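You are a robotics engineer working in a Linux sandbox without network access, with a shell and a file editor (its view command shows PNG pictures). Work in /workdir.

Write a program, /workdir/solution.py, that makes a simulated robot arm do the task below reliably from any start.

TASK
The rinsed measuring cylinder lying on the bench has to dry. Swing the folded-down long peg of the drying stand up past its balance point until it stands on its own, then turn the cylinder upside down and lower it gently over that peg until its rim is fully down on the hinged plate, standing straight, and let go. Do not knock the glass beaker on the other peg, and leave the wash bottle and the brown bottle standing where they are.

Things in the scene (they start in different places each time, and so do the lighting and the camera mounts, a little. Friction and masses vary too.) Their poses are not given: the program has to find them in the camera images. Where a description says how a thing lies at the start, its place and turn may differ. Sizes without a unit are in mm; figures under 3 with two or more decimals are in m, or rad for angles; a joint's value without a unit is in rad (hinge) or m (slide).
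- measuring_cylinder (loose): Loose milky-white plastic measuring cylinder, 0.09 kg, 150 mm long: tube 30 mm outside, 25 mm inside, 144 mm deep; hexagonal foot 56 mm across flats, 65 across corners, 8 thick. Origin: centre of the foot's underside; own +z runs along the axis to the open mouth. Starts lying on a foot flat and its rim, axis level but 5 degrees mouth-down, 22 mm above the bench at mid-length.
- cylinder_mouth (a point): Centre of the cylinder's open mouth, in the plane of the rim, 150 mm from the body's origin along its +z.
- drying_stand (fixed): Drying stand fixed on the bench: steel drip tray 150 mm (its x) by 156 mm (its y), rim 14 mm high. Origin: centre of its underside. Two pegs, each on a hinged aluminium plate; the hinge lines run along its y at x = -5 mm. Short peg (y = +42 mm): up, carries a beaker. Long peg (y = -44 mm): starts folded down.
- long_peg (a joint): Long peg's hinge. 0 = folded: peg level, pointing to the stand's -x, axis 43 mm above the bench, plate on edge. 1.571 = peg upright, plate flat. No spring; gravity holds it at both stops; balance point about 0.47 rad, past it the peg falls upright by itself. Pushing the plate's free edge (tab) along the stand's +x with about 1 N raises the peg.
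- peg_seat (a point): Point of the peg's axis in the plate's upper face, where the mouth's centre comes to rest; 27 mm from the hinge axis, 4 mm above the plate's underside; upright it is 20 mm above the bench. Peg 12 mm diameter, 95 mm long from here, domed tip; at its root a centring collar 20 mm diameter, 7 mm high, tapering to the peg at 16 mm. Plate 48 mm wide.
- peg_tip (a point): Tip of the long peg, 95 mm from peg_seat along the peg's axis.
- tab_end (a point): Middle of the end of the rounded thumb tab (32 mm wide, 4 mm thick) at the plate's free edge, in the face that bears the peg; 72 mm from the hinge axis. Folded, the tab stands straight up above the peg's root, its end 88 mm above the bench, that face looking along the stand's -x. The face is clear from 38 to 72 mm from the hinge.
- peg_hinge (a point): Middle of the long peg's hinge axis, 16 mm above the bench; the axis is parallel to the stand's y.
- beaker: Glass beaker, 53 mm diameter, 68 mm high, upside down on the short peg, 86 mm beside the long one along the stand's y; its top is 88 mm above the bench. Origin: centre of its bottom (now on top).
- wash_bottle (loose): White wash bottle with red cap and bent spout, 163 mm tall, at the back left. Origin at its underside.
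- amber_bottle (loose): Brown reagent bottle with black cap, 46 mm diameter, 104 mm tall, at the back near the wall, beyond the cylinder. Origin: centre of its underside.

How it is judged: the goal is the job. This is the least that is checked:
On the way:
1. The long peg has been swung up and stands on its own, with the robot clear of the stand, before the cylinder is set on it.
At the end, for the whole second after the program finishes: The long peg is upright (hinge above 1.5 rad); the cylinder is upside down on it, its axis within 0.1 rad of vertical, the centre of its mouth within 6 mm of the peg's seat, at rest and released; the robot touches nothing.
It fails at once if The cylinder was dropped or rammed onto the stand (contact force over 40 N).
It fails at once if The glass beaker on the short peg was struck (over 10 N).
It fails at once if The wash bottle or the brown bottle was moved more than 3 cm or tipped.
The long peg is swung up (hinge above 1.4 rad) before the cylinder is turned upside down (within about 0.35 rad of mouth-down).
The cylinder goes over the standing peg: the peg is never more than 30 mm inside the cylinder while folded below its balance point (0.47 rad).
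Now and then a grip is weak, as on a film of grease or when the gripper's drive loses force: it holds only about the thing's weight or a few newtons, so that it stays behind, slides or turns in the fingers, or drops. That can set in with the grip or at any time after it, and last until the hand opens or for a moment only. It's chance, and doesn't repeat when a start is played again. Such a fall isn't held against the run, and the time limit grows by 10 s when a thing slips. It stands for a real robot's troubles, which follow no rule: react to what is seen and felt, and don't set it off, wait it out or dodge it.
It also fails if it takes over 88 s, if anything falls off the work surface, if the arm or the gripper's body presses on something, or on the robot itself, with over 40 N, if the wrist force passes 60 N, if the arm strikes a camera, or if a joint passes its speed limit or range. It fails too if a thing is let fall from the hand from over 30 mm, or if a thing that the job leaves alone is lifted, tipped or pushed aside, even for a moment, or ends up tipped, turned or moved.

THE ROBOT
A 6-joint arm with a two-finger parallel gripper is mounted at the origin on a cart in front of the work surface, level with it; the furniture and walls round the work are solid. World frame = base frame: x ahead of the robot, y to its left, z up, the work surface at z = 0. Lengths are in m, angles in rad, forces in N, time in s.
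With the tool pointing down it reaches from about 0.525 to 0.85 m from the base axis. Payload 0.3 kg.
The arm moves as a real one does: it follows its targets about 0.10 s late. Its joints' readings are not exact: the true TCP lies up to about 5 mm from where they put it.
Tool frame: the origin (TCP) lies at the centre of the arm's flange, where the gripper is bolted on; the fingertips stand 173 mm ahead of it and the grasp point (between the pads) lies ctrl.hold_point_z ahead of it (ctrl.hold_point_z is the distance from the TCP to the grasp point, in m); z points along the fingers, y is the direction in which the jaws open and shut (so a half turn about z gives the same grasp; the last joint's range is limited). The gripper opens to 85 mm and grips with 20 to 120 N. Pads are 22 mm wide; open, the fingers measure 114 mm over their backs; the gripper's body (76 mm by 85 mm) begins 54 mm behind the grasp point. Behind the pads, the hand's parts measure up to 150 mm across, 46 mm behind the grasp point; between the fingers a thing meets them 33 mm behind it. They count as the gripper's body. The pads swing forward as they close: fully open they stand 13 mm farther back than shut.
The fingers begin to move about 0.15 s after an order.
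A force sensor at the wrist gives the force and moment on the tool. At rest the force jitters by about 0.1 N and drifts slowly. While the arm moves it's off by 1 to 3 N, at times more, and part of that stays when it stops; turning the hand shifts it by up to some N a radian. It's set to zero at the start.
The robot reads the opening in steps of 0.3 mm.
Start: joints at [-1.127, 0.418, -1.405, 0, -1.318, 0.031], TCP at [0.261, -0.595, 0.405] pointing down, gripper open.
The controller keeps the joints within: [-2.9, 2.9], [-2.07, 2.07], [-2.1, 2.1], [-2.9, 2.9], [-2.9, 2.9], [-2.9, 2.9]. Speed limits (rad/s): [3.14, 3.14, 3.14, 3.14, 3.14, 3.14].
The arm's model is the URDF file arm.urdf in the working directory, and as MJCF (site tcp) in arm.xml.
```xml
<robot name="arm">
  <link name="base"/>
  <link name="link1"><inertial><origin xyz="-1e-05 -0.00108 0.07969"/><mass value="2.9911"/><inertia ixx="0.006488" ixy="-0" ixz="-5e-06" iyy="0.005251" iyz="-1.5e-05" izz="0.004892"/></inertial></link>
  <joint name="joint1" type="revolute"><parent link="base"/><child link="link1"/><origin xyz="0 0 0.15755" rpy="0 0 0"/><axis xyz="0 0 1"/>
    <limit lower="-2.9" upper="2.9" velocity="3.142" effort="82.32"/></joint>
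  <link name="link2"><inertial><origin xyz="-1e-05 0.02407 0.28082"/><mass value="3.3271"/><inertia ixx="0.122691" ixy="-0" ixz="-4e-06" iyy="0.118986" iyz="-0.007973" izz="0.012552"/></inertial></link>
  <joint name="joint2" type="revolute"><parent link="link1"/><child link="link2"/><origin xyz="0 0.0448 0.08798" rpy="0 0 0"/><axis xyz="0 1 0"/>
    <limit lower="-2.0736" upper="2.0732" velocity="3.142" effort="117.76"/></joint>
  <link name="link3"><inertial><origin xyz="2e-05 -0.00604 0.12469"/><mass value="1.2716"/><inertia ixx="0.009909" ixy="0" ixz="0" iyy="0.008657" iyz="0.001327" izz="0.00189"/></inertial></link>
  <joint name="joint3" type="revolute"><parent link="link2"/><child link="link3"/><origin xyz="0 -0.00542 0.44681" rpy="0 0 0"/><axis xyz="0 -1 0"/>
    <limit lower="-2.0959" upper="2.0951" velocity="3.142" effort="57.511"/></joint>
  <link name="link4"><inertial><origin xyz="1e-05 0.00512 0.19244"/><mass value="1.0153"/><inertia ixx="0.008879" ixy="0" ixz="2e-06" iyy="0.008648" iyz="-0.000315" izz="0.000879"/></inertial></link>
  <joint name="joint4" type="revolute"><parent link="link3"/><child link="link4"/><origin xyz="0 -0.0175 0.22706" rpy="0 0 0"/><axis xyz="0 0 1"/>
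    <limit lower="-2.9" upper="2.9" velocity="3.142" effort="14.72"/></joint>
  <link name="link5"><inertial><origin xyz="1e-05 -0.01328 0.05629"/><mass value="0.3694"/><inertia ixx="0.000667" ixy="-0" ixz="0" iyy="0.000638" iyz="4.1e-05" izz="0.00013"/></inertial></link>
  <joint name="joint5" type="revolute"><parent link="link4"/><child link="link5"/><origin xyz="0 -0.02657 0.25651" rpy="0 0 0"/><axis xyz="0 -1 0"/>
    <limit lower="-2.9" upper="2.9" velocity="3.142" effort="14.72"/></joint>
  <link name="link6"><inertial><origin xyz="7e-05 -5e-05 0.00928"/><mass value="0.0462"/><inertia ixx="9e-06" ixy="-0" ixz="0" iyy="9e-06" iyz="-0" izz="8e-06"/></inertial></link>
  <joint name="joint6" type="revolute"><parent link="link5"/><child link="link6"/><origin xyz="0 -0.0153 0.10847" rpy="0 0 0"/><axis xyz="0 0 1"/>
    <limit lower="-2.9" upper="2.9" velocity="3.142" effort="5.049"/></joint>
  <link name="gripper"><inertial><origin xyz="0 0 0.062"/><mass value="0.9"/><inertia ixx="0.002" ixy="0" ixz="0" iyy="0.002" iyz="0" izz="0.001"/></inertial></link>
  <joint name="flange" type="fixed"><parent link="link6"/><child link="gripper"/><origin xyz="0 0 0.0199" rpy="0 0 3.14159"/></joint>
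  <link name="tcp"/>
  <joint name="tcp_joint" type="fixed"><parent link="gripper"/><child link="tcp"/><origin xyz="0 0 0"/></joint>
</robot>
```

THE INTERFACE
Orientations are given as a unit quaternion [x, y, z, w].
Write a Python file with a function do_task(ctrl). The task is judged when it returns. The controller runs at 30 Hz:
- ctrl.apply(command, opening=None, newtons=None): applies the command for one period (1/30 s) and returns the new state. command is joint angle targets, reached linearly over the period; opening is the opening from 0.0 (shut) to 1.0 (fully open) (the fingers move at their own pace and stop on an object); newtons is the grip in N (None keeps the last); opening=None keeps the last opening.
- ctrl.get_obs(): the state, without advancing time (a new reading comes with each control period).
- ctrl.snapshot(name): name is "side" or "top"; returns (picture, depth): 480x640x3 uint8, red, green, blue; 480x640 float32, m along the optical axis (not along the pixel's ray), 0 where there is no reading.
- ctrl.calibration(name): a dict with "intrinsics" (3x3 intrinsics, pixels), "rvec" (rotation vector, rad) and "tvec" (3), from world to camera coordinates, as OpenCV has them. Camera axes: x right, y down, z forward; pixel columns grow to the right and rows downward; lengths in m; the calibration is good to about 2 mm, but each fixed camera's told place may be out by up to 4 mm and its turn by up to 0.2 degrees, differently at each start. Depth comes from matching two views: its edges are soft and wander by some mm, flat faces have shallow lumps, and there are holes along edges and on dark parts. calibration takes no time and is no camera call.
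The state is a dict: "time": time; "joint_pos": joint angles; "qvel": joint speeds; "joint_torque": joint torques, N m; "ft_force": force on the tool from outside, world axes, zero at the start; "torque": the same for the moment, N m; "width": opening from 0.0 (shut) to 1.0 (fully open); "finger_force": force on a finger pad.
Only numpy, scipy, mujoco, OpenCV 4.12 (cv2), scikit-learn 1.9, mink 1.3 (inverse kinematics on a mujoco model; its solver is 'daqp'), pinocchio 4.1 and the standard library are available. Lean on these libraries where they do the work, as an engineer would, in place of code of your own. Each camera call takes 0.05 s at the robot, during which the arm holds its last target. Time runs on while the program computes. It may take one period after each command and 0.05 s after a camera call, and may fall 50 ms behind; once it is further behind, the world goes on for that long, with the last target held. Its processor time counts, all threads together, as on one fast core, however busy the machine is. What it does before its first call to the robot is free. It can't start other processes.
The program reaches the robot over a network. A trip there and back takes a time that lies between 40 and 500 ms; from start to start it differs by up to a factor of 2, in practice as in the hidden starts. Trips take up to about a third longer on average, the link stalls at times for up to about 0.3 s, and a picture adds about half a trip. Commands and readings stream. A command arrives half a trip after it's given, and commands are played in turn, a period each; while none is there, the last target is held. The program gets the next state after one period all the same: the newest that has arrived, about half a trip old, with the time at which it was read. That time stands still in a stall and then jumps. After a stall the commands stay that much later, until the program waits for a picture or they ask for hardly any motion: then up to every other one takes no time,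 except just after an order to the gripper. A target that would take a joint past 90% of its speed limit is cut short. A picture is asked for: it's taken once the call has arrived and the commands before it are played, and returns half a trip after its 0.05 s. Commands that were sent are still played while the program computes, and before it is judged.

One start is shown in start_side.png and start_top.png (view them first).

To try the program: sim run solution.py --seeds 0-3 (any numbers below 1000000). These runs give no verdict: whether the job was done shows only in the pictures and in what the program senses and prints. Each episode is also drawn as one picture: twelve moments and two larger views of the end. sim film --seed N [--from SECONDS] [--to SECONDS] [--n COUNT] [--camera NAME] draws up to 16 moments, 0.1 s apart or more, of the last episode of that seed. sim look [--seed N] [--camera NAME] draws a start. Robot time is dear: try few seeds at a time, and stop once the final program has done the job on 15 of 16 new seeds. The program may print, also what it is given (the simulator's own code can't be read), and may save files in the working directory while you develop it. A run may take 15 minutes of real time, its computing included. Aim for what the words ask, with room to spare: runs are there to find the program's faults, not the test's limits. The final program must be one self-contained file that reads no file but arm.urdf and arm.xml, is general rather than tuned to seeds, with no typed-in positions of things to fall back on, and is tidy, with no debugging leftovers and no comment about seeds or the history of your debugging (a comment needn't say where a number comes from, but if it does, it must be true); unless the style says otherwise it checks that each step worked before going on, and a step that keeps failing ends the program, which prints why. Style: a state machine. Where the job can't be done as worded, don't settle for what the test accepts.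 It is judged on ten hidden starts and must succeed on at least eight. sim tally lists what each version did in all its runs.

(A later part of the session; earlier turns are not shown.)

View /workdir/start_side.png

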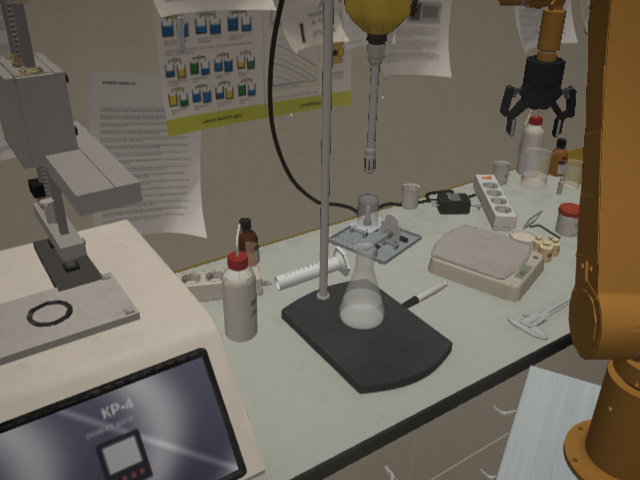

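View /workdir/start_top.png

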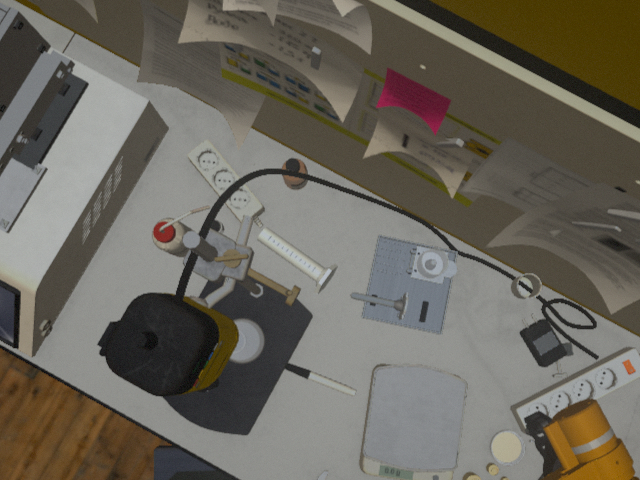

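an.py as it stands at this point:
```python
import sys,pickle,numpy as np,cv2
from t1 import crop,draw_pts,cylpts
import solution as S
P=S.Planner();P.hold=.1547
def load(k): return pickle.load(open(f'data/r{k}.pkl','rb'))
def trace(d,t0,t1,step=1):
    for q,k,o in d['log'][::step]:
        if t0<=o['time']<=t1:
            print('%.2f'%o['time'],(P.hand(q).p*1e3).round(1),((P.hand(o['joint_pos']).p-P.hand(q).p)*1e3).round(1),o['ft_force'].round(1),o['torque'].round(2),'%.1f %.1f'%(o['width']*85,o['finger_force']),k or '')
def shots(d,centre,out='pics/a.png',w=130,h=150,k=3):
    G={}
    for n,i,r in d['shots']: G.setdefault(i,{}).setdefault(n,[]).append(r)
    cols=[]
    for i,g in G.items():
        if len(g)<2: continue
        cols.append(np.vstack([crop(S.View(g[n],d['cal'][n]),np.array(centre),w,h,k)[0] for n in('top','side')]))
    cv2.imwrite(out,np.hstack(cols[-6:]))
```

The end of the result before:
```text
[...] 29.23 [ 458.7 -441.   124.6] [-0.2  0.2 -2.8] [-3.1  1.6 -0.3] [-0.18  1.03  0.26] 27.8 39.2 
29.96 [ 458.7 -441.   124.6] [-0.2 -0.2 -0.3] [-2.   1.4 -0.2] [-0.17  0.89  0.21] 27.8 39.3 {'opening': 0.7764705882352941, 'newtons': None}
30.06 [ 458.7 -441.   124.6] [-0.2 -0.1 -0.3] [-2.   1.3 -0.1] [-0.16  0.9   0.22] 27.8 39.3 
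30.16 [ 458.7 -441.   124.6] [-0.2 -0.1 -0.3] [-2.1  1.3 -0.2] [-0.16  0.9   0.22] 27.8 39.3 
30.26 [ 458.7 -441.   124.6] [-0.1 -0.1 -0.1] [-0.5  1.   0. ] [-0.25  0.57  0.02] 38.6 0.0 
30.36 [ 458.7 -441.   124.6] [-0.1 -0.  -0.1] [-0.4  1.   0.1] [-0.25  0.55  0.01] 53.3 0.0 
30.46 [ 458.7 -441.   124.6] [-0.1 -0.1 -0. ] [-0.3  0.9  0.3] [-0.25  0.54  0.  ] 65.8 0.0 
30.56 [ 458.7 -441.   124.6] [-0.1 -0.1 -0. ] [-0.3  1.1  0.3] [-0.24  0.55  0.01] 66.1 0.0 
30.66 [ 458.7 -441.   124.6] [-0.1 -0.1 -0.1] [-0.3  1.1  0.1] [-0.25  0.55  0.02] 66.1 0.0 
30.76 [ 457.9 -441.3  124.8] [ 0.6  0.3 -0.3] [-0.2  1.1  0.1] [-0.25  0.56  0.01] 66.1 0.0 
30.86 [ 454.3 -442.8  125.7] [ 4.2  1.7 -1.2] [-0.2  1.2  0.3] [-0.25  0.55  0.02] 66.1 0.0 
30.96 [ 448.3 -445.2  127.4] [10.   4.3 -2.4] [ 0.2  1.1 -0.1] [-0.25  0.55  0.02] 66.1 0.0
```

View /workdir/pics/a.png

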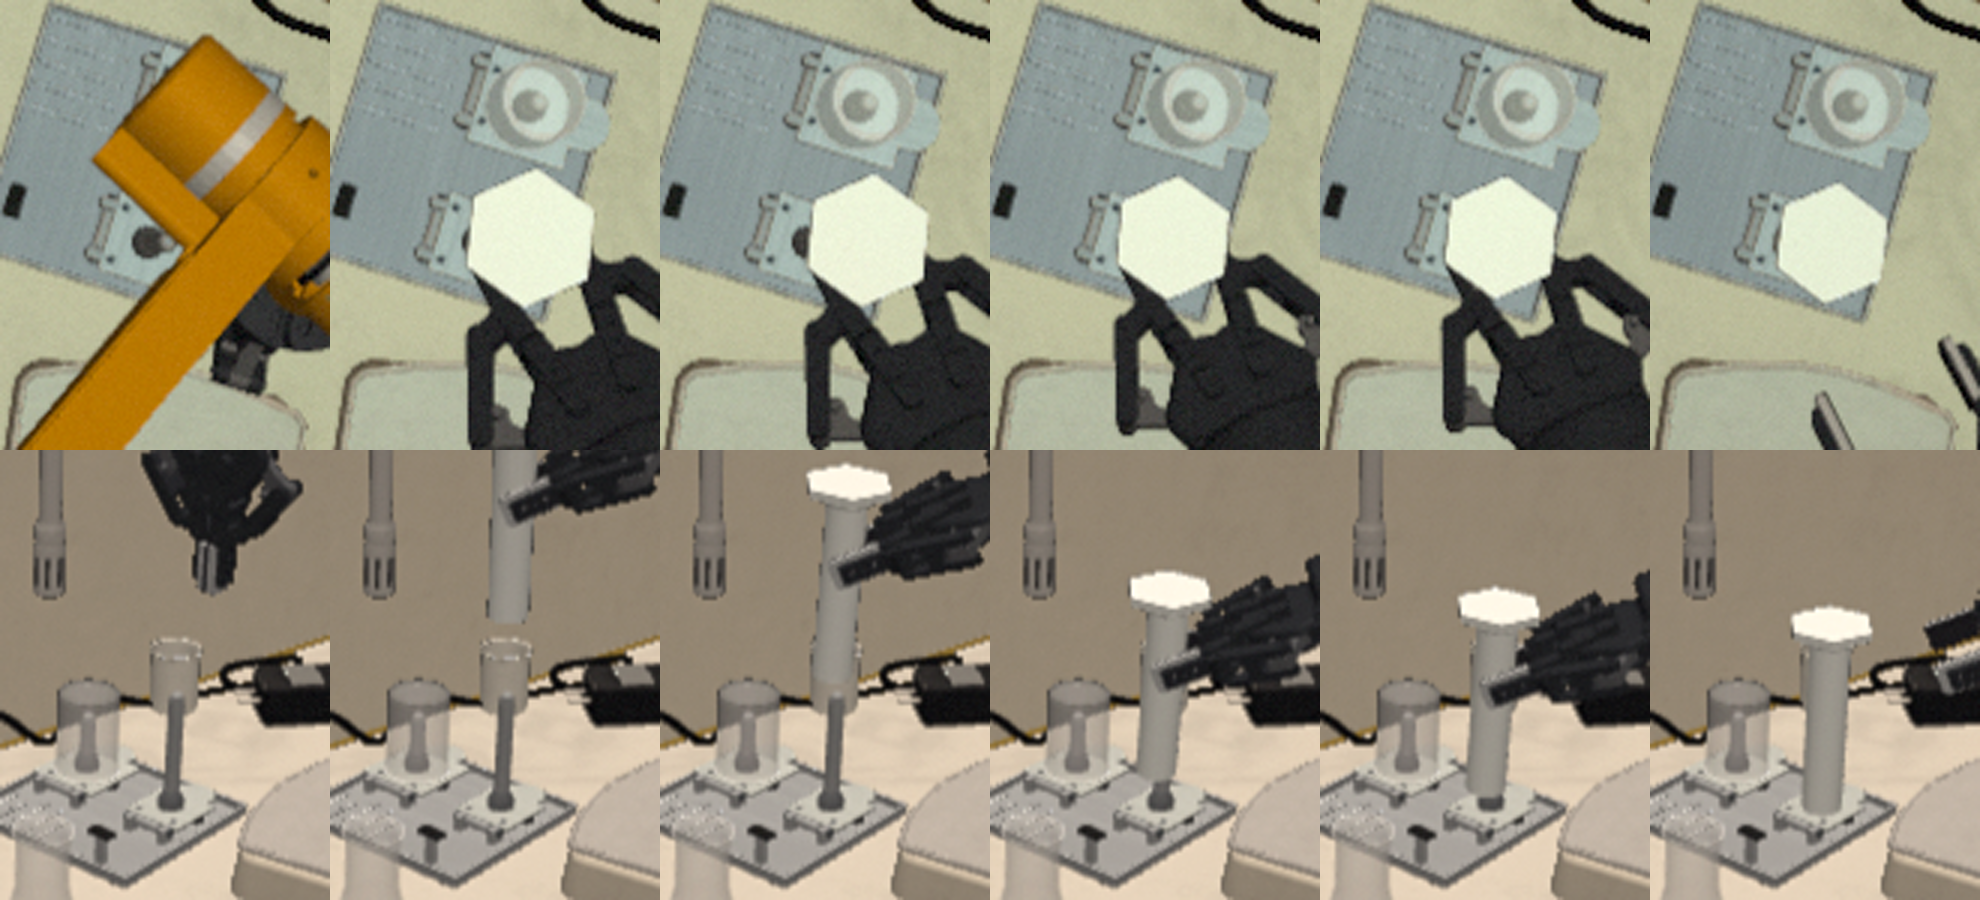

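```bash
cd /workdir; cat >> an.py <<'E'
def groups(d):
    G={}
    for n,i,r in d['shots']: G.setdefault(i,{}).setdefault(n,[]).append(r)
    return [(i,[S.View(g[n],d['cal'][n]) for n in('top','side')]) for i,g in G.items() if len(g)==2]
E
cat > t4.py <<'E'
from an import *
import time
rows=[]
for k in map(int,sys.argv[1:]):
    d=load(k);G=groups(d);top,side=G[0][1];st,_=S.find_stand(top,S.HeightMap(top));sh,_=S.side_camera_shift(side,st)
    cols=[]
    for i,V in G[2:]:
        V[1].eye+=sh;h=P.hand(d['log'][i-1][0]);p=h.p+.006*h.R[:,2]+[0,0,.056]
        if i==G[-1][0]: p=st.world(S.SEAT)+[0,0,.15]
        g=S.Pose(p,S.frame(h.R[:,1],-S.UP))
        for stg in(((2.,30),(.7,30)),((2.,60),(.7,100))):
            t=time.time();f=S.fit_cylinder(V,g,.056,[.015,.015,.02,.015,.1,.5],stg)
            print(k,i,((st.local(f.pose.world(.15*S.UP))-S.SEAT)*1e3).round(1),(st.R.T@f.pose.R[:,2]).round(3),(h.local(f.pose.p)*1e3).round(1),(h.R.T@f.pose.R[:,2]).round(3),np.round(f[1:],3),round(time.time()-t,2))
        ims=[]
        for v,hh in zip(V,(60,125)):
            im,o=crop(v,f.pose.world((.02 if hh==60 else .095)*S.UP),60,hh,6);draw_pts(im,v,cylpts(v,f.pose)[::2],6,o,(255,0,0))
            draw_pts(im,v,np.vstack([a[0][::2] for a in S.rod_outline(st.world(S.SEAT),st.world(S.SEAT+.095*S.UP),.006,v.eye)]),6,o,(0,0,255));ims.append(im)
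        cols.append(np.vstack(ims))
    rows.append(np.hstack(cols))
cv2.imwrite('pics/a.png',rows[-1])
E
OMP_NUM_THREADS=1 python t4.py 0 1
```

View /workdir/pics/a.png

```text
0 542 [ -4.4   4.  161.1] [ 0.008 -0.004 -1.   ] [ 63.7  -2.4 -16.2] [-0.909  0.005  0.417] [0.447 0.95 ] 0.24
0 542 [ -4.5   3.8 161.1] [ 0.007 -0.006 -1.   ] [ 63.7  -2.4 -16.2] [-0.91   0.003  0.416] [0.447 0.95 ] 0.38
0 573 [ -0.3  -0.8 106.7] [-0.004 -0.004 -1.   ] [ 63.6  -2.4 -16.1] [-0.911 -0.     0.413] [0.447 0.955] 0.25
0 573 [ -0.5  -0.8 106.7] [-0.005 -0.005 -1.   ] [ 63.7  -2.4 -16. ] [-0.911 -0.002  0.413] [0.449 0.955] 0.59
0 703 [-1.2  4.  23.2] [-0.011  0.028 -1.   ] [ 61.8  -2.1 -15.6] [-0.898  0.004  0.439] [0.491 0.963] 0.26
0 703 [-1.6  4.1 23.3] [-0.007  0.023 -1.   ] [ 62.4  -2.4 -14.5] [-0.901  0.005  0.434] [0.485 0.973] 0.58
0 788 [-1.4  1.1  6. ] [-0.012  0.002 -1.   ] [ 64.5  -1.6 -15.7] [-0.908 -0.01   0.419] [0.499 0.931] 0.28
0 788 [-1.3  1.2  5.3] [-0.006  0.004 -1.   ] [ 63.8  -2.4 -15.3] [-0.908 -0.004  0.419] [0.502 0.932] 0.59
0 850 [-0.6  1.9  4.1] [ 0.001  0.005 -1.   ] [77.9 -2.4 67. ] [-0.91   0.002  0.415] [0.469 0.954] 0.29
0 850 [-0.5  1.6  3.9] [-0.006  0.005 -1.   ] [77.3 -1.6 66.3] [-0.908 -0.003  0.419] [0.47  0.958] 0.46
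1 540 [ -6.6  -6.8 156. ] [ 0.022 -0.03  -0.999] [ 57.6  -9.  -17. ] [-0.914 -0.003  0.405] [0.448 0.942] 0.23
1 540 [ -6.1  -6.7 156.6] [ 0.028 -0.034 -0.999] [ 58.6  -8.9 -16.4] [-0.917 -0.     0.398] [0.449 0.942] 0.48
1 571 [  2.3   4.1 104.8] [ 0.014  0.023 -1.   ] [ 56.6  -8.7 -15.3] [-0.913  0.028  0.407] [0.445 0.956] 0.25
1 571 [  2.7   4.7 104.6] [ 0.014  0.029 -0.999] [ 56.3  -8.6 -15.5] [-0.911  0.032  0.411] [0.448 0.955] 0.53
1 701 [-0.1  5.7 29.6] [ 0.011  0.029 -1.   ] [ 60.9  -9.  -15.4] [-0.917  0.036  0.398] [0.501 0.956] 0.25
1 701 [ 0.2  6.2 29.3] [ 0.011  0.033 -0.999] [ 60.5  -8.9 -15.5] [-0.915  0.039  0.401] [0.504 0.956] 0.44
1 765 [ 0.8  4.9 13.7] [ 0.009  0.021 -1.   ] [ 57.9  -7.8 -14.7] [-0.919  0.029  0.394] [0.506 0.964] 0.24
1 765 [ 1.4  5.2 13.7] [ 0.014  0.024 -1.   ] [ 57.8  -8.1 -14.6] [-0.919  0.035  0.393] [0.507 0.969] 0.45
1 827 [3.9 2.3 1.4] [ 0.013  0.012 -1.   ] [57.8 -6.7 69.2] [-0.922  0.026  0.385] [0.501 0.952] 0.21
1 827 [4.4 2.2 1.3] [ 0.016  0.011 -1.   ] [57.7 -6.6 69.3] [-0.924  0.028  0.382] [0.502 0.954] 0.41
```

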